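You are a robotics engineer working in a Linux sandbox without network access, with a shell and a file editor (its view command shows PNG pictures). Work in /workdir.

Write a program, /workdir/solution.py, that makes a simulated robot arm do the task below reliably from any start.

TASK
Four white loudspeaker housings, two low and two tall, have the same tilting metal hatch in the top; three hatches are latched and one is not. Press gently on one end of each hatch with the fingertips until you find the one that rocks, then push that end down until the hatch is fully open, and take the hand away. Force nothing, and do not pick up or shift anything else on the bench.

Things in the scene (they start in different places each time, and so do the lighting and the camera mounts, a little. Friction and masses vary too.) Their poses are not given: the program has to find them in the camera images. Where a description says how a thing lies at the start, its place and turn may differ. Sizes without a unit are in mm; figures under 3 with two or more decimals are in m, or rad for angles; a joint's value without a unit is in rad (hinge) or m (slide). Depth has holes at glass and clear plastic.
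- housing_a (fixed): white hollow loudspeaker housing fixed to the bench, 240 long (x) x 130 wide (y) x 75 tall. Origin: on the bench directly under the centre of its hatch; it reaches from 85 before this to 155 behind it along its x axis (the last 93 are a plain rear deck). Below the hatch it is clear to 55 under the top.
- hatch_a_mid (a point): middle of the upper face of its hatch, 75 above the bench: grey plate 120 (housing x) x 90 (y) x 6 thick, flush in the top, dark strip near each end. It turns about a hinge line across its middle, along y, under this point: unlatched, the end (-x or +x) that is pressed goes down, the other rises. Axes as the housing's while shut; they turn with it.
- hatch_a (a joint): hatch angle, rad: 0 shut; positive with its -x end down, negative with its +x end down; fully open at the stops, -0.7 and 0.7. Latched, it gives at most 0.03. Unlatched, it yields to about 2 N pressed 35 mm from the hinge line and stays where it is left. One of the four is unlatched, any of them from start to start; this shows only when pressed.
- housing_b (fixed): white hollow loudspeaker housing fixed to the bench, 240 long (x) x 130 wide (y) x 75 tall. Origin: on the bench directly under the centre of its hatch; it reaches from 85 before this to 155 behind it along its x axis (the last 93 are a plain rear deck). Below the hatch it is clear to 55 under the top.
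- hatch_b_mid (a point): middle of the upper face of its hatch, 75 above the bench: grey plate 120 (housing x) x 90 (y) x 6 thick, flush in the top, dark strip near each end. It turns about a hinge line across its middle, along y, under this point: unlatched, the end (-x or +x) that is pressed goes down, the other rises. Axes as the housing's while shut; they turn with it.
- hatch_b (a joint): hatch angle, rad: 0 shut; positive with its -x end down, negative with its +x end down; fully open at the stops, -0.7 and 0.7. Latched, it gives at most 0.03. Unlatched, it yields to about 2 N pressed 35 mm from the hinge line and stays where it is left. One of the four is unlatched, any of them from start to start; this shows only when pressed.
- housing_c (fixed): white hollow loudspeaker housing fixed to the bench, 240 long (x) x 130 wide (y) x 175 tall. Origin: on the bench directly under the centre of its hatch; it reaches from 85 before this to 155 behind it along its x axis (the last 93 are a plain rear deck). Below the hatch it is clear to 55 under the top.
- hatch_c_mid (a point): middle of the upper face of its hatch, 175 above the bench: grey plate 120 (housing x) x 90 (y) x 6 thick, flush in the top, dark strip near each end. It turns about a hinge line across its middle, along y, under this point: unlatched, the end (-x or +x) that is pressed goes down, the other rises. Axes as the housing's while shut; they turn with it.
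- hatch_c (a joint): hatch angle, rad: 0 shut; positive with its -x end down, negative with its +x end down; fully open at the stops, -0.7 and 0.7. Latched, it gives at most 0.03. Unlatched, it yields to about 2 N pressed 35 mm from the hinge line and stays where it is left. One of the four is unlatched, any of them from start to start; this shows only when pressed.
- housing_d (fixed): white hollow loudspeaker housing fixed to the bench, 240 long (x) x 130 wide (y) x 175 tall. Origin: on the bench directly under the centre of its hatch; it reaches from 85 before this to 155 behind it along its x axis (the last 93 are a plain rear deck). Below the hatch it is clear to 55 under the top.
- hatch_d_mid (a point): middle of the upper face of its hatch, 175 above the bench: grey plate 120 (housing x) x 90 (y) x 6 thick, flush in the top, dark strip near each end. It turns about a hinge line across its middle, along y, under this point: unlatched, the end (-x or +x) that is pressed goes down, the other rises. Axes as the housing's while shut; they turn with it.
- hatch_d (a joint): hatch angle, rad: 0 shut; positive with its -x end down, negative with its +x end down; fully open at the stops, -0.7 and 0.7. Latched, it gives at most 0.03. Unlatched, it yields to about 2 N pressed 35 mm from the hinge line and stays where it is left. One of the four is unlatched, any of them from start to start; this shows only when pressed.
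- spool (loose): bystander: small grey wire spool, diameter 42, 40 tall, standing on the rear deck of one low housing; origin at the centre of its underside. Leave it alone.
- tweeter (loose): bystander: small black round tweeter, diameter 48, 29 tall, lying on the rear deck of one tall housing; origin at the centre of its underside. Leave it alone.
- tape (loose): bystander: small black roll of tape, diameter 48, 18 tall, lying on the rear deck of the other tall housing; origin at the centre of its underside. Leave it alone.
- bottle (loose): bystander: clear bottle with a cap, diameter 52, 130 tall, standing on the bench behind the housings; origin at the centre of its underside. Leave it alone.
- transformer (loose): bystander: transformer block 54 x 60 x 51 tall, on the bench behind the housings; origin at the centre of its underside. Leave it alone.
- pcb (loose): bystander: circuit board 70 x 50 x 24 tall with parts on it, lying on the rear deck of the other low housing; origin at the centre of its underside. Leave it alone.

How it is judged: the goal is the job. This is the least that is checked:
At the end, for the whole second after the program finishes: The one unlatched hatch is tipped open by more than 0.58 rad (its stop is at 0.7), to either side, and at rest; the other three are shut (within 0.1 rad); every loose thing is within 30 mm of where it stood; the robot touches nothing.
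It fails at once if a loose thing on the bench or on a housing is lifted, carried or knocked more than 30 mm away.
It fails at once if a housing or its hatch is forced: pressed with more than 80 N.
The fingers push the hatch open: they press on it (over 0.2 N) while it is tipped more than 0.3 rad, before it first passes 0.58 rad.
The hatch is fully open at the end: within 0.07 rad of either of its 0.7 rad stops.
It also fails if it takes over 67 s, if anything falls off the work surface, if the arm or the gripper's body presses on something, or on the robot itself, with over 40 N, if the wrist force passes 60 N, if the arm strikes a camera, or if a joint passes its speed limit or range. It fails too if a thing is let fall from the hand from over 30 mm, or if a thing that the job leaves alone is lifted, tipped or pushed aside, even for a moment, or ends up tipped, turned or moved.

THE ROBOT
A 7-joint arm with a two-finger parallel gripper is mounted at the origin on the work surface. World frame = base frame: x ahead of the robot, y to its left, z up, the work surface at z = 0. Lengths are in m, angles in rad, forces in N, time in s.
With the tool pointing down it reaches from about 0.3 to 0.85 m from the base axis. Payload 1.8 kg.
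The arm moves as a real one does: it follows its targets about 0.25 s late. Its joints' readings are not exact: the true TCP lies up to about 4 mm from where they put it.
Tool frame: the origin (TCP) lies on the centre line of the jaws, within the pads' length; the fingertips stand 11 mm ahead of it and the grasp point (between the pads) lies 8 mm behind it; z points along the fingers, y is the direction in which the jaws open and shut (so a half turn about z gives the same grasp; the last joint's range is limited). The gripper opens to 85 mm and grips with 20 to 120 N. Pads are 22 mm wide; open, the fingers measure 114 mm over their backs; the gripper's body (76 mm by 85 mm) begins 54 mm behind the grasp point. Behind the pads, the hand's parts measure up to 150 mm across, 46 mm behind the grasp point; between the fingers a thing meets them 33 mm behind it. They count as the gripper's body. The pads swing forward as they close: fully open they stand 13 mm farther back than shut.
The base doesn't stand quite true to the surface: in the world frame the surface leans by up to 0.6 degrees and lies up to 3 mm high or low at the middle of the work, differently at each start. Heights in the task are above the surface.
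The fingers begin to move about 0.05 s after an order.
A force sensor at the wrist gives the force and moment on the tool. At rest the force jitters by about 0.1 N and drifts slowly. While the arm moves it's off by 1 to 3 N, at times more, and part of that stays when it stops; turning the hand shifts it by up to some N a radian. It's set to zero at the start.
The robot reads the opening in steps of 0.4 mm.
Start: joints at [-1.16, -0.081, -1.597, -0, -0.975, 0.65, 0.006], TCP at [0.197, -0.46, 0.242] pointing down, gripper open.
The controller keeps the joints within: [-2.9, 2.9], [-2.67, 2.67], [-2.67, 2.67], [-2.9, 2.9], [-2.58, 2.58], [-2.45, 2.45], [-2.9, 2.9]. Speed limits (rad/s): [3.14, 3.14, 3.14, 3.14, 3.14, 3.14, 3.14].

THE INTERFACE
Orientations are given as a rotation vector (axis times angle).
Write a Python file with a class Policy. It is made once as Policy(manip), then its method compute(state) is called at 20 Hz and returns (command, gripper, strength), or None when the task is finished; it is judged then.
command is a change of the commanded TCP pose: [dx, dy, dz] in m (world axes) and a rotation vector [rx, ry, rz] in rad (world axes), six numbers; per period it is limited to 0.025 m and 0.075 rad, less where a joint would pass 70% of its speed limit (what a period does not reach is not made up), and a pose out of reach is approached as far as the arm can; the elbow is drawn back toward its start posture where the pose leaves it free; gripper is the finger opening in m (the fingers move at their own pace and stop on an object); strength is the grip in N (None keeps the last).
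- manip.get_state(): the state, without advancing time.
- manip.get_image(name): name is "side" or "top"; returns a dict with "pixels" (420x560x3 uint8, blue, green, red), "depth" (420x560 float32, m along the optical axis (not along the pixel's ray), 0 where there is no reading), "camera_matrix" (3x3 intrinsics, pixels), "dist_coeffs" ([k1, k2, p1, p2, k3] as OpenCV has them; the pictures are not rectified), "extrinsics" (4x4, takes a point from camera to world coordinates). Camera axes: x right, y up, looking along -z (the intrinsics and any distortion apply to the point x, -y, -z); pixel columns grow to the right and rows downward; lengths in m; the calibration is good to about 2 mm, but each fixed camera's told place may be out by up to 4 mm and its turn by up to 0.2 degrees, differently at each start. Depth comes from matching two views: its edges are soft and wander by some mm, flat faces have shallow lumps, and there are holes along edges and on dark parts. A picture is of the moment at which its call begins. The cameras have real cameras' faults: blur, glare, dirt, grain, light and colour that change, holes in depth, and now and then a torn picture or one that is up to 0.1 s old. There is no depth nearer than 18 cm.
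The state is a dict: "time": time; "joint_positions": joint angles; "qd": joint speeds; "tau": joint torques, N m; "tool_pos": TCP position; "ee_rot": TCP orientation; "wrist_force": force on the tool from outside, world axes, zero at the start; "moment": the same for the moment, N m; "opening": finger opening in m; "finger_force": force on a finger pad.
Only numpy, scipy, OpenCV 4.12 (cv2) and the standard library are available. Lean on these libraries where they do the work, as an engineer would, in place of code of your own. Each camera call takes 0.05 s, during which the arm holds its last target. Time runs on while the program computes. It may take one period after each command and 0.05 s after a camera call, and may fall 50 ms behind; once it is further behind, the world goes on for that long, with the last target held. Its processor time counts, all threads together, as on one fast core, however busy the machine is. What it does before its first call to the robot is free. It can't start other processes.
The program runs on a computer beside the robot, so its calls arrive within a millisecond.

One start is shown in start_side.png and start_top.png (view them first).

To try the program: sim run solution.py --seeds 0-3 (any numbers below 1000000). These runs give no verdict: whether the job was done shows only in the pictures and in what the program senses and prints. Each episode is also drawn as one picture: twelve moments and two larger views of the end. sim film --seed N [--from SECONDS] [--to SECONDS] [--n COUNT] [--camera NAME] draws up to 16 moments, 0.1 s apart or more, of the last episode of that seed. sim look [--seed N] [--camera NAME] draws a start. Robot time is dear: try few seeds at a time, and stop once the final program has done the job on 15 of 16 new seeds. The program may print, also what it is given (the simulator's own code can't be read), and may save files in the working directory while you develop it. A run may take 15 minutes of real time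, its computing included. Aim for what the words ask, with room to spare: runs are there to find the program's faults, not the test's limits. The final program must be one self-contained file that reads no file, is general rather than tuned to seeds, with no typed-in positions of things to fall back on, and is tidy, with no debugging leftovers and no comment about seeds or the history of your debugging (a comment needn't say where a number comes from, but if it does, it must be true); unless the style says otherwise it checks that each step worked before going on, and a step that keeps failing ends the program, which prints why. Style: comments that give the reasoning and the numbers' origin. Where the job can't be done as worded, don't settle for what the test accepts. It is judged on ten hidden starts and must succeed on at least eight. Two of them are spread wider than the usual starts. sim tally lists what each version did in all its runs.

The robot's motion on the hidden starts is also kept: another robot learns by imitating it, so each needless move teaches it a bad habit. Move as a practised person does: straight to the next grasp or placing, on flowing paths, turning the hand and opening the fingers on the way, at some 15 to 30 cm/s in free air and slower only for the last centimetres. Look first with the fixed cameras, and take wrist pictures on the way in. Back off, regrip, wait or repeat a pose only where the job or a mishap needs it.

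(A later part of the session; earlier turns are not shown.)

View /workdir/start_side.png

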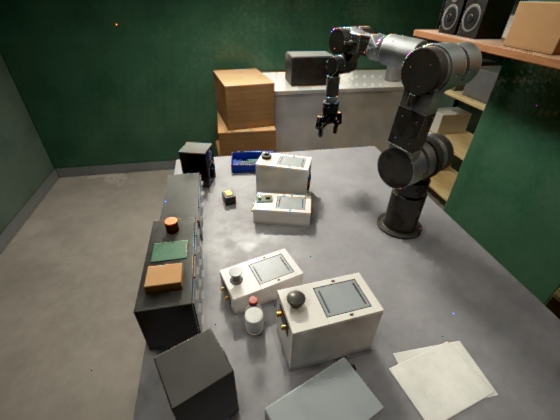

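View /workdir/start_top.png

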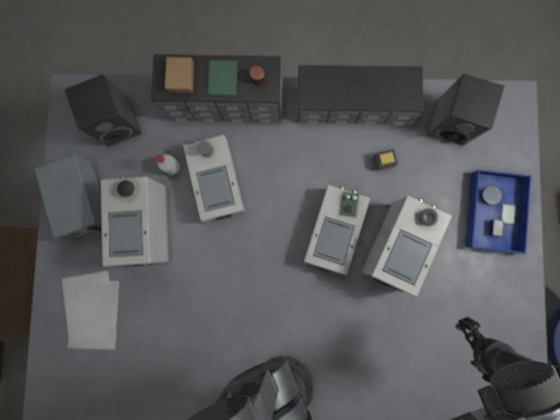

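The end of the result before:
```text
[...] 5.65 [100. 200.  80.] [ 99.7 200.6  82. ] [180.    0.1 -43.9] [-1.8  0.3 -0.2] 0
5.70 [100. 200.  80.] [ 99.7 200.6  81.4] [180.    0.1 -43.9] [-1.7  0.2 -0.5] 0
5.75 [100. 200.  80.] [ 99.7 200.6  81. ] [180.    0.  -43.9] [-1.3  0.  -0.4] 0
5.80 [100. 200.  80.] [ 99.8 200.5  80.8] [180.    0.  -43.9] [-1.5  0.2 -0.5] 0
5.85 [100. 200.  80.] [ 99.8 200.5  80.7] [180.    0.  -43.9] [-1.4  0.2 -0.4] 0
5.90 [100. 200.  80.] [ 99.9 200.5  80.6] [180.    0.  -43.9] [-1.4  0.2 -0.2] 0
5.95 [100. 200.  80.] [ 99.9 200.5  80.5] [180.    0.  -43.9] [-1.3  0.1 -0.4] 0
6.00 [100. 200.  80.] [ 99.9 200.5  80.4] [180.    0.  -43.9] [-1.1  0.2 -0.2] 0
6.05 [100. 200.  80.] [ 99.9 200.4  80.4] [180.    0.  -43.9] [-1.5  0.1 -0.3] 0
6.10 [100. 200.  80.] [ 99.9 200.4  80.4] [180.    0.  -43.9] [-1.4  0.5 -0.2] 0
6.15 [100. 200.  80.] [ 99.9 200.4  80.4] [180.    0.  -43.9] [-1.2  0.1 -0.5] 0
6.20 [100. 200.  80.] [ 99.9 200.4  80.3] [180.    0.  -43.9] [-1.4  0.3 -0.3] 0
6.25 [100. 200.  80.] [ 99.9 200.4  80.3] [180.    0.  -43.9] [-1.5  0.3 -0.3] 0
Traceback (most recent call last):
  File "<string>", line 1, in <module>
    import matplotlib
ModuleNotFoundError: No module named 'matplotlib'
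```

```bash
cd /workdir; cat > solution.py <<'E'
"""Find the one unlatched hatch of four by touch, and tip it fully open.

The top camera locates the housings. The shut fingertips then visit the hatches
in turn and press the front end of each, away from the things on the rear deck.
A latched hatch stops the fingers at once; the free one lets them sink until it
meets its stop, so a single stroke both tests and opens it. The cameras confirm
the result once the hand is away.

Poses are (x, y, z, yaw) of the fingertips, the hand always pointing down; yaw is
the heading of the tool's x axis. Units: m, rad, N, s.
"""
from collections import deque
from dataclasses import dataclass
from itertools import permutations

import cv2
import numpy as np
from scipy.spatial.transform import Rotation

cv2.setNumThreads(1)  # the time of all threads is charged, so more of them gain nothing

# From the task text.
PERIOD = 0.05
TIME_LIMIT = 67.0
HEIGHTS = (0.075, 0.175)               # two housings of each height
BODY_HALF = np.array([0.120, 0.065])   # housing, about its own centre
HATCH_TO_CENTRE = 0.035                # the body runs from -85 to +155 mm of the hatch
PLATE_HALF = np.array([0.060, 0.045])
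STOP_ANGLE = 0.7
TIP_AHEAD = 0.011                      # fingertips ahead of the TCP
PAD_HALF = 0.011

# The pads' middle goes 38 mm from the hinge. Their outer edge then clears the rim of the
# opening (62 mm) by 13 mm, more than the camera and arm errors together, and their inner
# edge has a 27 mm lever: about 2.6 N to turn the hatch, and 23 mm of travel to its stop.
PRESS_X = -0.038
STROKE = (-PRESS_X - PAD_HALF) * np.tan(STOP_ANGLE)
SIDESTEP = 0.012       # along the hinge, away from a tall neighbour; the plate is 45 mm each way
HOVER = 0.012          # the slow stroke starts above the worst height error (4 mm arm, 4 mm camera)
PRESS_SPEED = 0.022
FIRM = 7.0             # well over the hatch's 2.6 N plus sensor drift, far under the 60 N limit
GRIP = 20.0            # the weakest grip: the fingers only shut on each other

CRUISE, ACCELERATION, TURN_RATE = 0.28, 0.8, 1.0

# The shut hand as two boxes (half x, half y, underside above the fingertips): the fingers,
# and the linkage and body. The wide parts begin 65 mm up; 40 allows for the slope to them.
HAND = ((0.015, 0.025, 0.0), (0.040, 0.066, 0.040))
CLEARANCE = 0.020


class Failure(Exception):
    """A step that did not work and cannot be mended."""


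def turn(yaw):
    """Rotation in the plane; the columns are the turned x and y axes."""
    c, s = np.cos(yaw), np.sin(yaw)
    return np.array([[c, -s], [s, c]])


def wrap(angle, period=2 * np.pi):
    return (angle + period / 2) % period - period / 2


# ---------------------------------------------------------------- seeing

class View:
    """Median of three pictures from one camera, which drops a torn one and cuts the grain."""

    def __init__(self, manip, name):
        shots = [manip.get_image(name) for _ in range(3)]
        grey = [cv2.cvtColor(s["pixels"], cv2.COLOR_BGR2GRAY) for s in shots]
        self.grey = np.sort(grey, axis=0)[1].astype(np.float32)
        self.depth = np.sort([s["depth"] for s in shots], axis=0)[1]
        self.matrix, self.distortion = shots[0]["camera_matrix"], shots[0]["dist_coeffs"]
        # OpenCV's camera has y down and looks along +z.
        self.rotation = shots[0]["extrinsics"][:3, :3] * [1, -1, -1]
        self.origin = shots[0]["extrinsics"][:3, 3]

    def points(self):
        """World points of all the pixels that have depth."""
        rows, cols = np.nonzero(self.depth)
        pixels = np.column_stack([cols, rows]).astype(np.float32)[:, None]
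        rays = cv2.undistortPoints(pixels, self.matrix, self.distortion)[:, 0]
        rays = np.column_stack([rays, np.ones(len(rays))])
        return (rays * self.depth[rows, cols, None]) @ self.rotation.T + self.origin

    def sample(self, points):
        """Grey levels seen at a grid of world points."""
        local = ((points - self.origin) @ self.rotation).reshape(-1, 3)
        pixels = cv2.projectPoints(local, np.zeros(3), np.zeros(3), self.matrix, self.distortion)[0]
        pixels = pixels.reshape(*points.shape[:2], 2).astype(np.float32)
        return cv2.remap(self.grey, pixels, None, cv2.INTER_LINEAR)


@dataclass(eq=False)
class Hatch:
    centre: np.ndarray   # x, y of the middle of the plate
    yaw: float           # heading of the housing's x axis
    z: float             # world height of the plate
    height: float        # height above the bench
    match: float         # correlation of the picture with the drawn hatch

    def local(self, xy):
        return (xy - self.centre) @ turn(self.yaw)

    def gap(self, xy):
        """Distance from a point to the housing's footprint."""
        outside = np.abs(self.local(xy) - [HATCH_TO_CENTRE, 0]) - BODY_HALF
        return np.linalg.norm(np.maximum(outside, 0))


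def grid(half_x, half_y, step):
    """Centred grid of (x, y); x runs along the columns."""
    nx, ny = round(half_x / step), round(half_y / step)
    return step * np.dstack(np.meshgrid(np.arange(-nx, nx + 1), np.arange(-ny, ny + 1)))


class Scene:
    """The bench, the four hatches and whatever the hand must pass over, from the top camera."""

    CELL = 0.005       # height map; a pixel covers about 3 mm of the bench
    FINE = 0.002       # hatch pictures
    REACH = 0.95       # the arm's 0.85 m plus the length of a rear deck

    def __init__(self, view):
        self.view = view
        points = view.points()
        points = points[(points[:, 0] > 0) & (np.abs(points[:, :2]).max(axis=1) < self.REACH)]
        self.bench = self.fit_bench(points[::7])
        above = points[:, 2] - self.bench_z(points[:, :2])
        self.hatches = [h for height in HEIGHTS for h in self.find_hatches(points, above, height)]
        # Nothing on the bench tops a tall housing plus its load (204 mm); higher is the arm.
        solid = points[(above > 0.05) & (above < 0.215)]
        solid = solid[np.argsort(-solid[:, 2])]
        cells = np.round(solid[:, :2] / 0.008).astype(int) @ [1000, 1]
        self.obstacles = solid[np.unique(cells, return_index=True)[1]]  # highest of each cell

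    @staticmethod
    def fit_bench(points):
        """Plane z = ax + by + c. The band narrows from the stated lean to the depth noise."""
        terms = np.column_stack([points[:, :2], np.ones(len(points))])
        plane = np.zeros(3)
        for band in (0.025, 0.008, 0.005):
            near = np.abs(points[:, 2] - terms @ plane) < band
            plane = np.linalg.lstsq(terms[near], points[near, 2], rcond=None)[0]
        return plane

    def bench_z(self, xy):
        return xy @ self.bench[:2] + self.bench[2]

    def find_hatches(self, points, above, height):
        """The two best hatches at one height: outlines from depth, proved by the picture."""
        found = []
        for centre, yaw in self.outlines(points[np.abs(above - height) < 0.012, :2]):
            # An outline does not tell front from rear, so the hatch is sought at both ends.
            fits = [self.fit_hatch(centre - HATCH_TO_CENTRE * turn(way)[:, 0], way, height)
                    for way in (yaw, yaw + np.pi)]
            found += sorted(filter(None, fits), key=lambda h: -h.match)[:1]
        return sorted(found, key=lambda h: -h.match)[:2]

    def outlines(self, xy):
        """Centres and headings of housing-sized patches among points of one height.

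        A template, unlike a blob, survives a touching neighbour or a hidden corner.
        """
        low = np.array([0.0, -self.REACH])
        size = round(self.REACH / self.CELL) + 1
        filled = np.zeros((2 * size, size), np.float32)
        cols, rows = np.round((xy - low) / self.CELL).astype(int).T
        filled[rows, cols] = 1
        yaws = np.radians(np.arange(-90, 90, 6))
        window = grid(0.16, 0.16, self.CELL)
        scores = []
        for yaw in yaws:
            outside = (np.abs(window @ turn(yaw)) - BODY_HALF).max(axis=2)
            body, ring = outside < 0, (outside >= 0) & (outside < 0.02)
            scores.append(cv2.filter2D(filled, -1, (body / body.sum() - ring / ring.sum()).astype(np.float32)))
        best, best_yaw = np.max(scores, axis=0), np.argmax(scores, axis=0)
        for _ in range(4):  # two housings, and room for two look-alikes
            _, score, _, (col, row) = cv2.minMaxLoc(best)
            if score < 0.4:
                return
            yield low + self.CELL * np.array([col, row]), yaws[best_yaw[row, col]]
            cv2.circle(best, (col, row), round(0.11 / self.CELL), 0, -1)  # no two stand this near

    def fit_hatch(self, centre, yaw, height):
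        """Align a drawing of the hatch with the picture, rectified to the housing's top."""
        inner, outer = grid(0.074, 0.058, self.FINE), grid(0.100, 0.084, self.FINE)
        edge = (np.abs(inner) - PLATE_HALF).max(axis=2)
        # Grey plate, dark slit around it, white top.
        drawing = np.select([edge < -0.001, edge < 0.001], [0.6, 0.2], 1.0).astype(np.float32)
        xy = centre + outer @ turn(yaw).T
        picture = self.view.sample(np.dstack([xy, self.bench_z(xy) + height]))
        warp = np.column_stack([np.eye(2), (inner[0, 0] - outer[0, 0]) / self.FINE]).astype(np.float32)
        try:
            for blur in (11, 5):  # coarse first, to pull in from a centimetre off
                match, warp = cv2.findTransformECC(
                    drawing, picture, warp, cv2.MOTION_EUCLIDEAN,
                    (cv2.TERM_CRITERIA_COUNT | cv2.TERM_CRITERIA_EPS, 20, 1e-4), None, blur)
        except cv2.error:  # raised when the two have nothing in common
            return None
        shift = self.FINE * warp @ [*(-inner[0, 0] / self.FINE), 1] + outer[0, 0]
        if match < 0.6 or np.linalg.norm(shift) > 0.025:
            return None
        centre = centre + turn(yaw) @ shift
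        yaw = wrap(yaw + np.arctan2(warp[1, 0], warp[0, 0]))
        return Hatch(centre, yaw, self.bench_z(centre) + height, height, match)


def seen_tilt(view, hatch):
    """The hatch's angle from the depth of its raised rear half, or None if that is hidden."""
    points = view.points()
    x, y = hatch.local(points[:, :2]).T
    z = points[:, 2] - hatch.z
    # Inside the plate's outline at any angle, and clear of its soft edges.
    on = (x > 0.005) & (x < 0.035) & (np.abs(y) < 0.032) & (z > -0.010) & (z < 0.045)
    if on.sum() < 60 or np.ptp(x[on]) < 0.022:
        return None
    return np.arctan(np.polyfit(x[on], z[on], 1)[0])


# ---------------------------------------------------------------- planning

def hover_pose(hatch, hatches):
    """Over the front end, jaws along the hinge, so that the narrow side faces the rim."""
    spot = hatch.centre + turn(hatch.yaw) @ [PRESS_X, 0]
    taller = [h for h in hatches if h.height > hatch.height]

    def room(xy):  # beyond 0.1 m a wall is of no concern to a hand 66 mm in half width
        return min([h.gap(xy) for h in taller] + [0.1])

    spot = max((spot + side * turn(hatch.yaw)[:, 1] for side in (0, -SIDESTEP, SIDESTEP)), key=room)
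    # The hand is the same after a half turn; pointing outward keeps the last joint mid-range.
    outward = np.arctan2(spot[1], spot[0])
    return np.array([*spot, hatch.z + HOVER, outward + wrap(hatch.yaw - outward, np.pi)])


def tour(start, poses):
    """The hatches in the order that makes the shortest way."""
    def length(order):
        stops = np.array([start] + [poses[h] for h in order])[:, :3]
        return np.linalg.norm(np.diff(stops, axis=0), axis=1).sum()
    return min(permutations(poses), key=length)


def floor_under(pose, obstacles):
    """Lowest fingertip height at which the hand keeps its clearance here."""
    x, y = np.abs((obstacles[:, :2] - pose[:2]) @ turn(pose[3])).T
    return max(obstacles[(x < half_x + CLEARANCE) & (y < half_y + CLEARANCE), 2].max(initial=0.0)
               + CLEARANCE - underside for half_x, half_y, underside in HAND)


def arch(start, goal, obstacles, lifts=np.arange(0.03, 0.40, 0.015), drops=np.arange(0.04, 0.40, 0.015)):
    """The shortest cubic Bezier curve that leaves and lands vertically and clears the obstacles."""
    def weights(t):
        return np.column_stack([(1 - t) ** 3, 3 * (1 - t) ** 2 * t, 3 * (1 - t) * t ** 2, t ** 3])

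    def ground_track(t):
        return weights(t) @ np.array([start, start, goal, goal])

    t = np.linspace(0, 1, 41)
    track = ground_track(t)
    floor = np.array([floor_under(pose, obstacles) for pose in track])
    # Straight above its ends the hand is meant to be close.
    for end in (start, goal):
        floor[np.linalg.norm(track[:, :2] - end[:2], axis=1) < 0.012] = 0
    options = np.array([[start[2], start[2] + lift, goal[2] + drop, goal[2]] for lift in lifts for drop in drops])
    z = options @ weights(t).T
    length = np.hypot(np.linalg.norm(np.diff(track[:, :2], axis=0), axis=1), np.diff(z)).sum(axis=1)
    best = options[np.argmin(length + 50 * np.maximum(floor - z, 0).max(axis=1))]
    t = np.linspace(0, 1, 201)
    path = ground_track(t)
    path[:, 2] = weights(t) @ best
    return path


def timed(path, first_speed, last_speed):
    """One pose per period along a path, within the limits on speed, turning and acceleration."""
    steps = np.diff(path, axis=0)
    ds = np.maximum(np.linalg.norm(steps[:, :3], axis=1), 1e-7)
    bend = np.linalg.norm(np.gradient(steps[:, :3] / ds[:, None], axis=0), axis=1) / ds
    limit = np.minimum(np.sqrt(ACCELERATION / (bend + 1e-6)), TURN_RATE * ds / (np.abs(steps[:, 3]) + 1e-9))
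    speed = np.r_[first_speed, np.minimum(limit[:-1], CRUISE), last_speed]
    for i in range(len(ds)):
        speed[i + 1] = min(speed[i + 1], np.sqrt(speed[i] ** 2 + 2 * ACCELERATION * ds[i]))
    for i in reversed(range(len(ds))):
        speed[i] = min(speed[i], np.sqrt(speed[i + 1] ** 2 + 2 * ACCELERATION * ds[i]))
    times = np.r_[0, np.cumsum(2 * ds / (speed[:-1] + speed[1:]))]
    ticks = np.linspace(0, times[-1], int(np.ceil(times[-1] / PERIOD)) + 1)[1:]
    return np.column_stack([np.interp(ticks, times, column) for column in path.T])


# ---------------------------------------------------------------- moving

class Arm:
    """Turns wanted poses into the controller's increments.

    The controller's target cannot be read, and differs from the sagging arm's pose at the
    start. It is estimated by comparing the arm with a model of how it follows, fitted to a
    recorded move: two periods of dead time, then 37% of the remaining way per period.
    """

    def __init__(self, state):
        self.pose = np.zeros(4)
        self.read(state)
        self.targets = deque([self.pose.copy() for _ in range(3)], maxlen=3)
        self.model = self.pose.copy()

    @property
    def target(self):
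        return self.targets[-1].copy()

    def read(self, state):
        axes = Rotation.from_rotvec(state["ee_rot"]).as_matrix()
        yaw = self.pose[3] + wrap(np.arctan2(axes[1, 0], axes[0, 0]) - self.pose[3])
        self.pose = np.r_[state["tool_pos"] + TIP_AHEAD * axes[:, 2], yaw]
        self.force = np.array(state["wrist_force"])
        self.opening, self.time = state["opening"], state["time"]

    def command(self, wanted, free_air=False):
        if free_air:  # in contact the difference is deflection and says nothing of the target
            correction = 0.1 * (self.pose - self.model)
            for estimate in (self.model, *self.targets):
                estimate += correction
        step = wanted - self.target
        step /= max(1, np.linalg.norm(step[:3]) / 0.025, abs(step[3]) / 0.075)  # limits per period
        self.targets.append(self.target + step)
        self.model += 0.37 * (self.targets[0] - self.model)
        return np.array([*step[:3], 0, 0, step[3]]), 0.0, GRIP


class Policy:
    def __init__(self, manip):
        self.manip = manip
        self.arm = None
        self.scene = None
        self.steps = self.job()

    def compute(self, state):
        if self.arm is None:
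            self.arm = Arm(state)
        self.arm.read(state)
        try:
            return next(self.steps, None)
        except Failure as why:
            print(f"Stopped: {why}")
            return None

    def job(self):
        self.scene = self.survey()
        hatches = self.scene.hatches
        poses = {h: hover_pose(h, hatches) for h in hatches}
        for hatch in tour(self.arm.pose, poses):
            yield from self.travel(poses[hatch])
            depth = yield from self.press(hatch)
            print(f"Hatch at {hatch.centre.round(3)}: stopped {1000 * depth:.1f} mm below its top.")
            if depth > STROKE / 2:
                yield from self.withdraw(hatch)
                print("tilt", [seen_tilt(View(self.manip, n), hatch) for n in ("top", "side")])
                return

    def survey(self):
        for _ in range(3):
            scene = Scene(View(self.manip, "top"))
            if len(scene.hatches) == 4:
                return scene
        raise Failure(f"only {len(scene.hatches)} of the four hatches could be found.")

    def follow(self, path, last_speed):
        for pose in timed(path, PRESS_SPEED, last_speed):
            yield self.arm.command(pose, free_air=abs(self.arm.force[2]) < 4)

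    def travel(self, goal):
        start = self.arm.target
        start[2] = max(start[2], self.arm.pose[2])
        yield from self.follow(arch(start, goal, self.scene.obstacles), PRESS_SPEED)

    def press(self, hatch):
        pose = self.arm.target
        zero = deque(maxlen=5)
        while True:
            depth = hatch.z - self.arm.pose[2]
            if depth < -HOVER or not zero:
                zero.append(self.arm.force[2])
            if self.arm.force[2] - np.median(zero) > FIRM or depth > STROKE + 0.018:
                return depth
            pose[2] -= PRESS_SPEED * PERIOD
            yield self.arm.command(pose)

    def withdraw(self, hatch):
        start = self.arm.target
        start[2] = self.arm.pose[2]
        goal = start.copy()
        goal[:2] -= 0.08 * turn(hatch.yaw)[:, 0]
        goal[2] = hatch.z + 0.10
        t = np.linspace(0, 1, 101)[:, None]
        corner = np.r_[start[:2], goal[2:]]
        path = (1-t)**3*start + 3*t*(1-t)*corner + t**3*goal
        yield from self.follow(path, 0)
        for _ in range(5):
            yield self.arm.command(goal)
E
cat > off.py <<'E'
import pickle,glob,time,numpy as np,cv2
import solution as S
class M:
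    def __init__(s,d): s.d=d;s.i=0
    def get_image(s,n): s.i+=1;return s.d[n][s.i%3]
np.set_printoptions(precision=3,suppress=True,linewidth=150)
for f in sorted(glob.glob('data/c*.pkl')):
    d=pickle.load(open(f,'rb'));t=time.process_time();sc=S.Scene(S.View(M(d),'top'));t=time.process_time()-t
    print(f,len(sc.hatches),'t %.2f'%t,len(sc.obstacles))
    poses={h:S.hover_pose(h,sc.hatches) for h in sc.hatches}
    p=S.Arm(d['st']).pose
    sv=S.Scene.__new__(S.Scene);sv.view=S.View(M(d),'side');sv.bench=sv.fit_bench(sv.view.points()[::7])
    for h in S.tour(p,poses):
        t=time.process_time();a=S.arch(p,poses[h],sc.obstacles);T=S.timed(a,.02,.02);t=time.process_time()-t
        g=min([o.gap(poses[h][:2]) for o in sc.hatches if o.height>h.height]+[1])
        s2=sv.fit_hatch(h.centre,h.yaw,h.height)
        print('  ',h.centre,'%4.0f'%np.degrees(h.yaw),h.height,'m %.2f gap %.3f apex %.3f T %.2f cpu %.3f'%(h.match,g,a[:,2].max(),len(T)*.05,t), s2 and (h.local(s2.centre)*1e3).round(1))
        p=poses[h]-[0,0,.012,0]
E
python3 off.py
```

```text
data/c00.pkl 4 t 1.17 5009
   [ 0.43  -0.251]   12 0.175 m 0.93 gap 1.000 apex 0.236 T 1.70 cpu 0.062 [-3.8  1. ]
   [ 0.443 -0.017]   -4 0.175 m 0.93 gap 1.000 apex 0.227 T 1.35 cpu 0.079 [-4.5 -0.1]
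   [0.47 0.17]   12 0.075 m 0.93 gap 0.114 apex 0.218 T 1.35 cpu 0.078 [-5.2  1.1]
   [0.483 0.357]   24 0.075 m 0.94 gap 0.294 apex 0.129 T 1.15 cpu 0.041 [-5.2  1.9]
data/c01.pkl 4 t 1.04 5070
   [ 0.545 -0.316]   13 0.175 m 0.96 gap 1.000 apex 0.236 T 1.75 cpu 0.046 [-0.2  1.8]
   [ 0.49  -0.126]    3 0.075 m 0.96 gap 0.138 apex 0.212 T 1.40 cpu 0.047 [-0.8  2.1]
   [0.57  0.114]   21 0.075 m 0.95 gap 0.262 apex 0.126 T 1.35 cpu 0.046 [1.3 3.5]
   [0.335 0.413]    4 0.175 m 0.95 gap 1.000 apex 0.210 T 1.90 cpu 0.047 [-0.5  4.4]
data/c02.pkl 4 t 1.03 5099
   [ 0.462 -0.386]    9 0.175 m 0.93 gap 1.000 apex 0.236 T 1.60 cpu 0.034 [ 1.9 -5. ]
   [ 0.578 -0.086]   20 0.075 m 0.96 gap 0.191 apex 0.213 T 1.70 cpu 0.045 [ 1.3 -6.3]
   [0.626 0.183]   23 0.175 m 0.95 gap 1.000 apex 0.218 T 1.60 cpu 0.035 [ 1.6 -5.5]
   [0.386 0.293]   12 0.075 m 0.96 gap 0.189 apex 0.212 T 1.55 cpu 0.047 [ 2.6 -5.1]
data/c03.pkl 4 t 1.18 5100
   [ 0.528 -0.42 ]    3 0.175 m 0.80 gap 1.000 apex 0.238 T 1.55 cpu 0.046 [ 5.7 -1.1]
   [ 0.468 -0.05 ]    5 0.075 m 0.81 gap 0.133 apex 0.209 T 1.90 cpu 0.046 None
   [0.456 0.143]   -8 0.175 m 0.90 gap 1.000 apex 0.206 T 1.35 cpu 0.047 [ 2.7 -1.2]
   [0.414 0.351]  -24 0.075 m 0.90 gap 0.147 apex 0.213 T 1.45 cpu 0.035 [ 2.2 -1.2]
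data/c04.pkl 4 t 1.09 5085
   [ 0.427 -0.338]   -1 0.175 m 0.96 gap 1.000 apex 0.240 T 1.45 cpu 0.046 [3.4 5.6]
   [ 0.639 -0.177]   -3 0.075 m 0.95 gap 0.103 apex 0.215 T 1.60 cpu 0.035 [1.9 5.5]
   [0.571 0.151]   -5 0.075 m 0.95 gap 0.226 apex 0.135 T 1.70 cpu 0.041 [1.2 4. ]
   [0.429 0.426]   21 0.175 m 0.87 gap 1.000 apex 0.209 T 1.60 cpu 0.047 [2.5 1.7]
data/c05.pkl 4 t 1.06 5134
   [ 0.401 -0.327]    7 0.175 m 0.87 gap 1.000 apex 0.242 T 1.55 cpu 0.046 [1.5 7.5]
   [ 0.583 -0.099]    6 0.075 m 0.92 gap 0.141 apex 0.222 T 1.65 cpu 0.047 [2.7 5.6]
   [0.534 0.171]   19 0.075 m 0.91 gap 0.122 apex 0.136 T 1.45 cpu 0.035 [5.4 5.1]
   [0.377 0.304]   31 0.175 m 0.94 gap 1.000 apex 0.219 T 1.35 cpu 0.047 [6.6 4.8]
data/c06.pkl 4 t 1.04 5048
   [ 0.479 -0.285]   -5 0.075 m 0.82 gap 0.118 apex 0.227 T 1.55 cpu 0.063 None
   [ 0.445 -0.098]    7 0.175 m 0.97 gap 1.000 apex 0.205 T 1.30 cpu 0.064 [2.6 0.5]
   [0.439 0.152]  -21 0.075 m 0.97 gap 0.201 apex 0.206 T 1.55 cpu 0.060 [1.1 0.8]
   [0.371 0.437]   -2 0.175 m 0.86 gap 1.000 apex 0.213 T 1.60 cpu 0.064 [-0.7  0.4]
data/c07.pkl 4 t 0.96 5131
   [ 0.532 -0.418]   10 0.175 m 0.95 gap 1.000 apex 0.235 T 1.65 cpu 0.063 [5.  0.5]
   [ 0.504 -0.128]  -27 0.075 m 0.94 gap 0.248 apex 0.211 T 1.70 cpu 0.064 [2.  3.8]
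   [0.565 0.051]   -6 0.075 m 0.95 gap 0.330 apex 0.126 T 1.10 cpu 0.064 [3.2 2.6]
   [0.4   0.432]   13 0.175 m 0.94 gap 1.000 apex 0.208 T 1.95 cpu 0.048 [3.7 1.9]
data/c08.pkl 4 t 0.95 5150
   [ 0.413 -0.458]   -2 0.175 m 0.92 gap 1.000 apex 0.236 T 1.40 cpu 0.046 [-2.1 -5.3]
   [ 0.466 -0.176]   16 0.075 m 0.95 gap 0.206 apex 0.212 T 1.60 cpu 0.035 [-3.3 -4.3]
   [0.594 0.144]    2 0.075 m 0.92 gap 0.205 apex 0.136 T 1.75 cpu 0.047 [-2.5 -4. ]
   [0.54  0.422]  -12 0.175 m 0.95 gap 1.000 apex 0.212 T 1.65 cpu 0.035 [-1.7 -2.2]
data/c09.pkl 4 t 1.00 5001
   [ 0.461 -0.33 ]  -11 0.175 m 0.90 gap 1.000 apex 0.240 T 1.35 cpu 0.046 [-1.   3.6]
   [ 0.627 -0.118]   15 0.175 m 0.94 gap 1.000 apex 0.223 T 1.35 cpu 0.046 [-0.3  3.7]
   [0.631 0.144]    4 0.075 m 0.89 gap 0.195 apex 0.207 T 1.55 cpu 0.034 [-2.8  2.9]
   [0.557 0.334]    7 0.075 m 0.88 gap 0.395 apex 0.127 T 1.25 cpu 0.047 [-4.4  2.4]
data/c10.pkl 4 t 1.00 5085
   [ 0.376 -0.446]   -3 0.175 m 0.93 gap 1.000 apex 0.237 T 1.40 cpu 0.047 [ 9.1 -2.3]
   [ 0.505 -0.188]  -42 0.075 m 0.92 gap 0.139 apex 0.216 T 1.70 cpu 0.047 None
   [0.496 0.041]    2 0.175 m 0.89 gap 1.000 apex 0.216 T 1.40 cpu 0.047 [ 9.5 -0.6]
   [0.356 0.387]    1 0.075 m 0.95 gap 0.297 apex 0.214 T 1.90 cpu 0.034 None
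data/c11.pkl 4 t 0.96 5089
   [ 0.389 -0.43 ]  -12 0.175 m 0.92 gap 1.000 apex 0.240 T 1.25 cpu 0.046 [-0.1  3.4]
   [ 0.565 -0.182]    7 0.075 m 0.96 gap 0.202 apex 0.215 T 1.65 cpu 0.047 [-0.   3.3]
   [0.44  0.034]    9 0.075 m 0.96 gap 0.218 apex 0.133 T 1.40 cpu 0.035 [-1.1  3.1]
   [0.586 0.294]    8 0.175 m 0.96 gap 1.000 apex 0.211 T 1.65 cpu 0.047 [-0.6  5.6]
```

```bash
cd /workdir; cat > tail.txt <<'E'

_P = Policy
class Policy(_P):
    L = None
    def compute(s, st):
        import pickle
        if s.L is None: s.L = []
        r = _P.compute(s, st)
        a = s.arm
        s.L.append(np.r_[st['time'], a.pose, a.target, a.force, st['joint_positions'], st['moment']])
        if r is None:
            hs = [(h.centre, h.yaw, h.z) for h in s.scene.hatches] if s.scene else []
            n = 'data/log_%03d.pkl' % (round(hs[0][0][0]*1000) if hs else 0)
            pickle.dump(dict(L=np.array(s.L), hs=hs, top=[s.manip.get_image('top') for _ in range(3)], side=[s.manip.get_image('side') for _ in range(3)]), open('/workdir/'+n, 'wb'))
            print(n)
        return r
E
cat > show.py <<'E'
import sys,pickle,numpy as np
import solution as S
np.set_printoptions(precision=1,suppress=True,linewidth=200)
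d=pickle.load(open(sys.argv[1],'rb'))
for l in d['L']:
    c,y,z=min(d['hs'],key=lambda h:np.linalg.norm(h[0]-l[1:3]))
    loc=(l[1:3]-c)@S.turn(y)
    if np.linalg.norm(loc)<.06 and l[3]-z<.022: print('%.2f'%l[0],loc*1e3,'z %.1f cmd %.1f'%((l[3]-z)*1e3,(l[7]-z)*1e3),l[9:12])
E
cat solution.py tail.txt > dbg.py; sim run dbg.py --seeds 0-1
```

```text
seed 0: ran (9.54 s, 0.14 s of it while the program computed)
  peaks (forces smoothed over 0.04 s; joint_speed as a share of its limit): {'wrist_N': 20.09, 'joint_speed': 0.32}
  printed:
    Hatch at [ 0.43  -0.251]: stopped 10.6 mm below its top.
    Hatch at [ 0.443 -0.017]: stopped 25.1 mm below its top.
    tilt [np.float64(0.6380289380595896), None]
    data/log_483.pkl
seed 1: ran (6.92 s, 0.28 s of it while the program computed)
  peaks (forces smoothed over 0.04 s; joint_speed as a share of its limit): {'wrist_N': 15.25, 'joint_speed': 0.23}
  printed:
    Hatch at [ 0.462 -0.386]: stopped 18.0 mm below its top.
    tilt [np.float64(0.7059531388836562), None]
    data/log_386.pkl
seed 0 drawn, picture: /workdir/pics/film_15_0.png
seed 1 drawn, picture: /workdir/pics/film_15_1.png
2 run
```

```bash
cd /workdir; python3 show.py data/log_483.pkl; echo; python3 show.py data/log_386.pkl
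```

View /workdir/pics/film_15_0.png

```text
2.09 [-36.6   2.2] z 18.5 cmd 7.6 [-3.9 -1.7 -0.8]
2.14 [-34.4   3.3] z 15.1 cmd 6.5 [-4.1 -1.4 -0.7]
2.19 [-33.    4.2] z 12.2 cmd 5.4 [-4.3 -2.  -0.8]
2.24 [-32.    4.7] z 9.9 cmd 4.3 [-4.3 -2.2 -0.4]
2.29 [-31.3   5. ] z 7.9 cmd 3.2 [-4.4 -1.6 -0.5]
2.34 [-30.8   5.2] z 6.3 cmd 2.1 [-3.9 -1.8 -0.6]
2.39 [-30.6   5.1] z 4.8 cmd 1.0 [-4.3 -2.3 -1.1]
2.44 [-30.5   5.1] z 3.4 cmd -0.1 [-4.4 -1.9 -0.7]
2.49 [-30.3   5.1] z 2.0 cmd -1.2 [-4.4 -2.4 -0.8]
2.54 [-30.2   5.2] z 0.7 cmd -2.3 [-4.6 -2.3 -0.5]
2.59 [-30.2   5.2] z -0.5 cmd -3.4 [-4.2 -2.2 -0.5]
2.64 [-30.1   5.3] z -1.7 cmd -4.5 [-4.  -2.1 -0.6]
2.69 [-30.1   5.3] z -2.5 cmd -5.6 [-5.1 -1.7  4.3]
2.74 [-30.2   5.3] z -2.9 cmd -6.7 [-5.8 -1.5  5.4]
2.79 [-30.3   5.3] z -3.9 cmd -7.8 [-6.  -1.3  6. ]
2.84 [-30.3   5.3] z -5.1 cmd -8.9 [-6.  -1.9  6. ]
2.89 [-30.3   5.3] z -6.3 cmd -10.0 [-6.  -2.2  6. ]
2.94 [-30.2   5.3] z -7.4 cmd -11.1 [-5.2 -1.3  5.9]
2.99 [-30.1   5.3] z -8.5 cmd -12.2 [-5.5 -1.3  5.9]
3.04 [-29.8   5.2] z -9.6 cmd -13.3 [-5.  -0.6  6.1]
3.09 [-29.6   5.2] z -10.6 cmd -8.5 [-4.2  0.3  6.3]
3.14 [-29.3   5.2] z -11.6 cmd -4.7 [-3.9  0.   6.5]
3.19 [-29.1   5.1] z -12.5 cmd 1.0 [-3.8 -0.7  5.9]
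3.24 [-29.3   5. ] z -13.1 cmd 8.4 [-4.  -1.4  4.2]
3.29 [-29.5   5. ] z -13.1 cmd 17.0 [-4.4 -1.9  1.7]
3.34 [-29.5   5. ] z -13.1 cmd 25.0 [-4.2 -2.7  2. ]
3.39 [-30.    6.2] z -12.7 cmd 32.4 [-3.5 -2.9 -1.1]
3.44 [-31.7   9.3] z -9.8 cmd 39.0 [-4.9 -2.  -1.9]
3.49 [-31.7  11.6] z -2.9 cmd 44.7 [-4.9 -1.8 -1.8]
3.54 [-29.7  13.5] z 6.3 cmd 49.1 [-3.8 -3.1 -1.6]
3.59 [-27.4  17.1] z 15.9 cmd 52.2 [-4.3 -2.5 -0.1]
4.64 [-40.9   4.6] z 20.2 cmd 7.6 [-3.4 -0.8 -0.8]
4.69 [-40.6   7.1] z 17.4 cmd 6.5 [-3.9 -1.2 -0.2]
4.74 [-40.4   8.6] z 14.9 cmd 5.4 [-3.5 -1.2 -0.3]
4.79 [-40.5   9.6] z 12.6 cmd 4.3 [-3.9 -1.2 -0.7]
4.84 [-40.7  10.2] z 10.7 cmd 3.2 [-3.7 -1.  -0.2]
4.89 [-40.7  10.6] z 8.6 cmd 2.1 [-3.4 -1.1 -0.4]
4.94 [-40.9  10.8] z 6.6 cmd 1.0 [-3.4 -0.9 -0.2]
4.99 [-41.2  11. ] z 4.7 cmd -0.1 [-3.3 -1.3 -0.4]
5.04 [-41.3  11.1] z 3.0 cmd -1.2 [-3.8 -1.5 -0.5]
5.09 [-41.4  11.2] z 1.5 cmd -2.3 [-3.7 -1.  -0.6]
5.14 [-41.4  11.3] z 0.1 cmd -3.4 [-4.1 -1.4 -1. ]
5.19 [-41.5  11.4] z -1.2 cmd -4.5 [-3.9 -1.7 -0.2]
5.24 [-41.5  11.4] z -2.4 cmd -5.6 [-4.  -1.5  2.3]
5.29 [-41.6  11.4] z -3.1 cmd -6.7 [-4.6 -1.4  3.3]
5.34 [-41.6  11.4] z -4.2 cmd -7.8 [-4.7 -1.4  3.4]
5.39 [-41.7  11.4] z -5.5 cmd -8.9 [-4.8 -1.2  3.1]
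5.44 [-41.6  11.5] z -6.7 cmd -10.0 [-4.9 -1.6  3.5]
5.49 [-41.5  11.5] z -8.0 cmd -11.1 [-4.3 -1.9  3.4]
5.54 [-41.4  11.5] z -9.2 cmd -12.2 [-4.2 -1.9  3. ]
5.59 [-41.2  11.5] z -10.3 cmd -13.3 [-4.6 -1.7  3.1]
5.64 [-41.   11.5] z -11.4 cmd -14.4 [-4.1 -1.8  3. ]
5.69 [-40.8  11.5] z -12.5 cmd -15.5 [-3.5 -2.1  3.4]
5.74 [-40.5  11.5] z -13.5 cmd -16.6 [-2.7 -2.2  3.8]
5.79 [-40.2  11.5] z -14.5 cmd -17.7 [-2.5 -2.4  3.9]
5.84 [-40.   11.5] z -15.5 cmd -18.8 [-1.9 -2.1  3.5]
5.89 [-40.4  11.7] z -16.7 cmd -19.9 [-2.7 -1.7  3.8]
5.94 [-41.   11.7] z -18.0 cmd -21.0 [-2.6 -1.2  3.3]
5.99 [-41.4  11.7] z -19.3 cmd -22.1 [-2.7 -0.6  3.3]
6.04 [-41.6  11.7] z -20.5 cmd -23.2 [-2.9 -1.1  3.4]
6.09 [-41.8  11.7] z -21.7 cmd -24.3 [-3.  -0.8  2.9]
6.14 [-41.9  11.7] z -22.8 cmd -25.4 [-3.4 -0.9  3.1]
6.19 [-42.   11.7] z -23.9 cmd -26.5 [-3.4 -1.2  2.8]
6.24 [-42.   11.7] z -25.0 cmd -27.6 [-3.8 -0.9  4.5]
6.29 [-41.9  11.7] z -25.1 cmd -22.5 [-5.3 -0.8  7.4]
6.34 [-41.9  11.7] z -25.3 cmd -18.8 [-6.4 -0.7 16.1]
6.39 [-41.9  11.7] z -25.4 cmd -12.8 [-7.2 -0.9 21.1]
6.44 [-41.9  11.7] z -25.4 cmd -4.8 [-7.3 -0.4 20.2]
6.49 [-41.9  11.7] z -25.4 cmd 5.2 [-7.2 -0.6 19. ]
6.54 [-41.9  11.7] z -25.3 cmd 17.2 [-6.8 -0.7 16.6]
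6.59 [-42.   11.7] z -24.9 cmd 30.9 [-3.6 -1.   2.3]
6.64 [-44.   11.6] z -23.1 cmd 44.9 [-3.5 -1.2 -2.1]
6.69 [-46.   11.5] z -17.2 cmd 58.5 [-3.2 -0.9 -2. ]
6.74 [-45.4  11.5] z -7.0 cmd 70.3 [-4.4 -1.3 -1.2]
6.79 [-43.2  11.6] z 5.8 cmd 79.8 [-3.5 -1.5 -0.7]
6.84 [-41.8  11.7] z 19.0 cmd 86.8 [-2.8 -1.4  0.1]

2.12 [-40.7   1.5] z 19.5 cmd 8.7 [ 1.1  3.8 -0.3]
2.17 [-37.5   2.1] z 15.9 cmd 7.6 [ 1.7  4.3 -0.9]
2.23 [-34.9   1.9] z 13.5 cmd 6.5 [ 2.   3.9 -0.6]
2.27 [-32.7   1.1] z 12.2 cmd 5.4 [1.6 3.5 0. ]
2.33 [-31.    0.3] z 11.4 cmd 4.3 [ 0.9  3.3 -0. ]
2.38 [-29.8  -0.2] z 10.6 cmd 3.2 [ 1.   3.6 -0.1]
2.42 [-28.9  -0.7] z 9.9 cmd 2.1 [ 1.   3.4 -0.4]
2.48 [-28.   -1.3] z 9.3 cmd 1.0 [ 0.9  3.2 -0.3]
2.52 [-27.4  -2. ] z 8.9 cmd -0.1 [ 0.7  3.6 -0.1]
2.58 [-26.8  -2.7] z 8.4 cmd -1.2 [ 0.7  3.6 -0.2]
2.62 [-26.4  -3.3] z 7.7 cmd -2.3 [0.8 3.5 0.1]
2.67 [-26.3  -3.2] z 6.4 cmd -3.4 [1.1 3.2 0.2]
2.73 [-26.7  -2.6] z 4.5 cmd -4.5 [ 0.8  2.9 -0.3]
2.77 [-27.1  -2.1] z 2.5 cmd -5.6 [0.4 3.4 0. ]
2.83 [-27.3  -1.8] z 0.9 cmd -6.7 [ 0.8  3.4 -0.2]
2.88 [-27.4  -1.6] z -0.5 cmd -7.8 [ 0.8  3.6 -0.2]
2.92 [-27.4  -1.6] z -1.8 cmd -8.9 [ 0.4  3.3 -0. ]
2.98 [-27.4  -1.6] z -2.8 cmd -10.0 [-0.1  3.5  2.6]
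3.02 [-27.5  -1.6] z -3.3 cmd -11.1 [-0.   3.7  4.6]
3.08 [-27.5  -1.6] z -4.1 cmd -12.2 [-0.8  4.   5.2]
3.12 [-27.6  -1.6] z -5.3 cmd -13.3 [-0.7  4.   5.5]
3.17 [-27.6  -1.6] z -6.7 cmd -14.4 [-0.4  3.9  5.1]
3.23 [-27.5  -1.6] z -8.1 cmd -15.5 [0.2 4.  4.8]
3.27 [-27.4  -1.6] z -9.3 cmd -16.6 [0.5 4.3 4.8]
3.33 [-27.2  -1.6] z -10.5 cmd -17.7 [0.6 4.7 5.2]
3.38 [-26.9  -1.6] z -11.6 cmd -18.8 [1.1 5.2 5.3]
3.42 [-26.7  -1.7] z -12.7 cmd -19.9 [2.1 5.8 5.8]
3.48 [-26.3  -1.7] z -13.7 cmd -21.0 [2.6 5.6 5.9]
3.52 [-26.3  -1.8] z -14.7 cmd -22.1 [1.9 5.2 5.6]
3.58 [-26.4  -2. ] z -15.8 cmd -23.2 [2.  4.7 5.3]
3.62 [-26.4  -2.1] z -17.0 cmd -24.3 [1.8 4.2 5.1]
3.67 [-26.3  -2.2] z -18.0 cmd -15.5 [ 0.9  4.4 13.6]
3.73 [-26.3  -2.2] z -17.9 cmd -11.9 [0.8 5.6 9.9]
3.77 [-26.3  -2.2] z -17.9 cmd -6.1 [-0.3  6.  13.9]
3.83 [-26.3  -2.2] z -17.9 cmd 1.6 [-0.1  6.2 13.8]
3.88 [-26.3  -2.2] z -18.0 cmd 11.3 [-0.3  6.3 14.7]
3.92 [-26.3  -2.2] z -17.9 cmd 22.8 [ 0.9  4.9 10.9]
3.98 [-26.7  -1.9] z -17.5 cmd 36.1 [ 1.4  2.4 -1.2]
4.03 [-28.8   0.4] z -15.6 cmd 49.8 [-0.6  3.3 -2.6]
4.08 [-30.    2.1] z -9.4 cmd 62.7 [ 0.1  4.3 -2.6]
4.12 [-29.4   1.5] z 1.3 cmd 73.6 [ 0.5  3.1 -1.5]
4.17 [-28.4   0. ] z 15.0 cmd 82.1 [ 1.2  3.  -0.5]
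```

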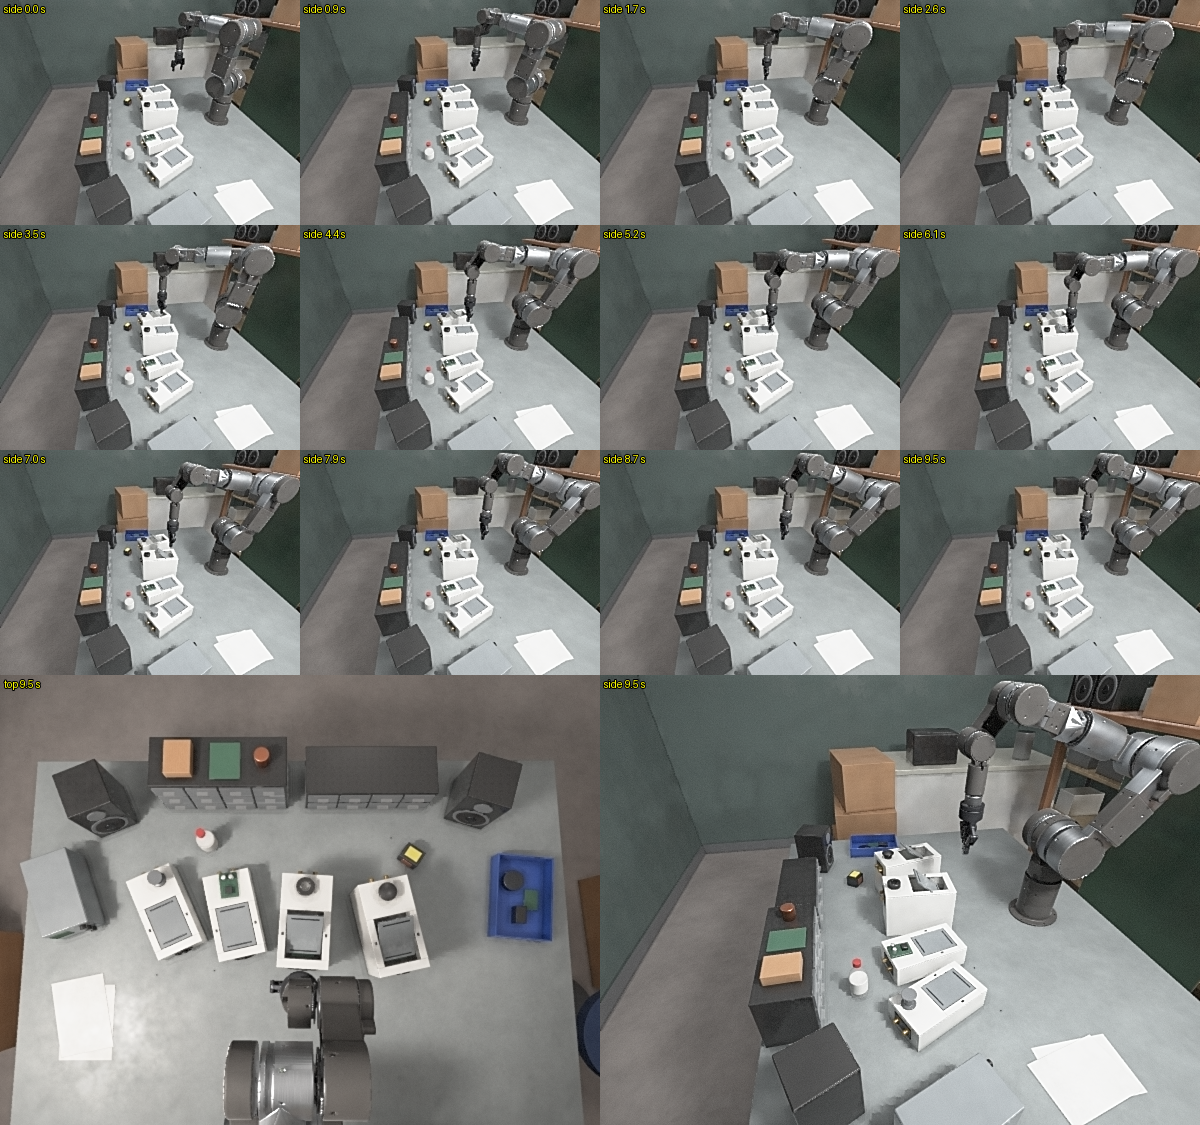

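```bash
cd /workdir; cat > fin.py <<'E'
import sys,pickle,numpy as np,cv2
import solution as S
class M:
    def __init__(s,d): s.d=d;s.i=0
    def get_image(s,n): s.i+=1;return s.d[n][s.i%3]
rows=[]
for f in sys.argv[1:]:
    d=pickle.load(open(f,'rb'));vs=[S.View(M(d),n) for n in('top','side')]
    row=[];out=[]
    for c,y,z in sorted(d['hs'],key=lambda h:h[0][1]):
        h=S.Hatch(c,y,z,0,0)
        out.append([None if t is None else round(float(t),2) for t in (S.seen_tilt(v,h) for v in vs)])
        xy=c+S.grid(.1,.08,.0008)@S.turn(y).T
        row.append(vs[0].sample(np.dstack([xy,np.full(xy.shape[:2],z)])))
    print(f,out);rows.append(np.hstack(row))
cv2.imwrite('fin.png',np.vstack(rows))
E
python3 fin.py data/log_483.pkl data/log_386.pkl; sim film --seed 0 --from 2.4 --to 4.2 --n 9 --camera top
```

View /workdir/fin.png

```text
data/log_483.pkl [[0.64, None], [0.63, 0.65], [-0.05, -0.08], [-0.01, -0.03]]
data/log_386.pkl [[0.72, None], [-0.03, -0.16], [0.03, 0.04], [0.02, 0.02]]
picture: /workdir/pics/part_0_0.png
[ WARN:0@2.106] global loadsave.cpp:1063 imwrite_ Unsupported depth image for selected encoder is fallbacked to CV_8U.
```

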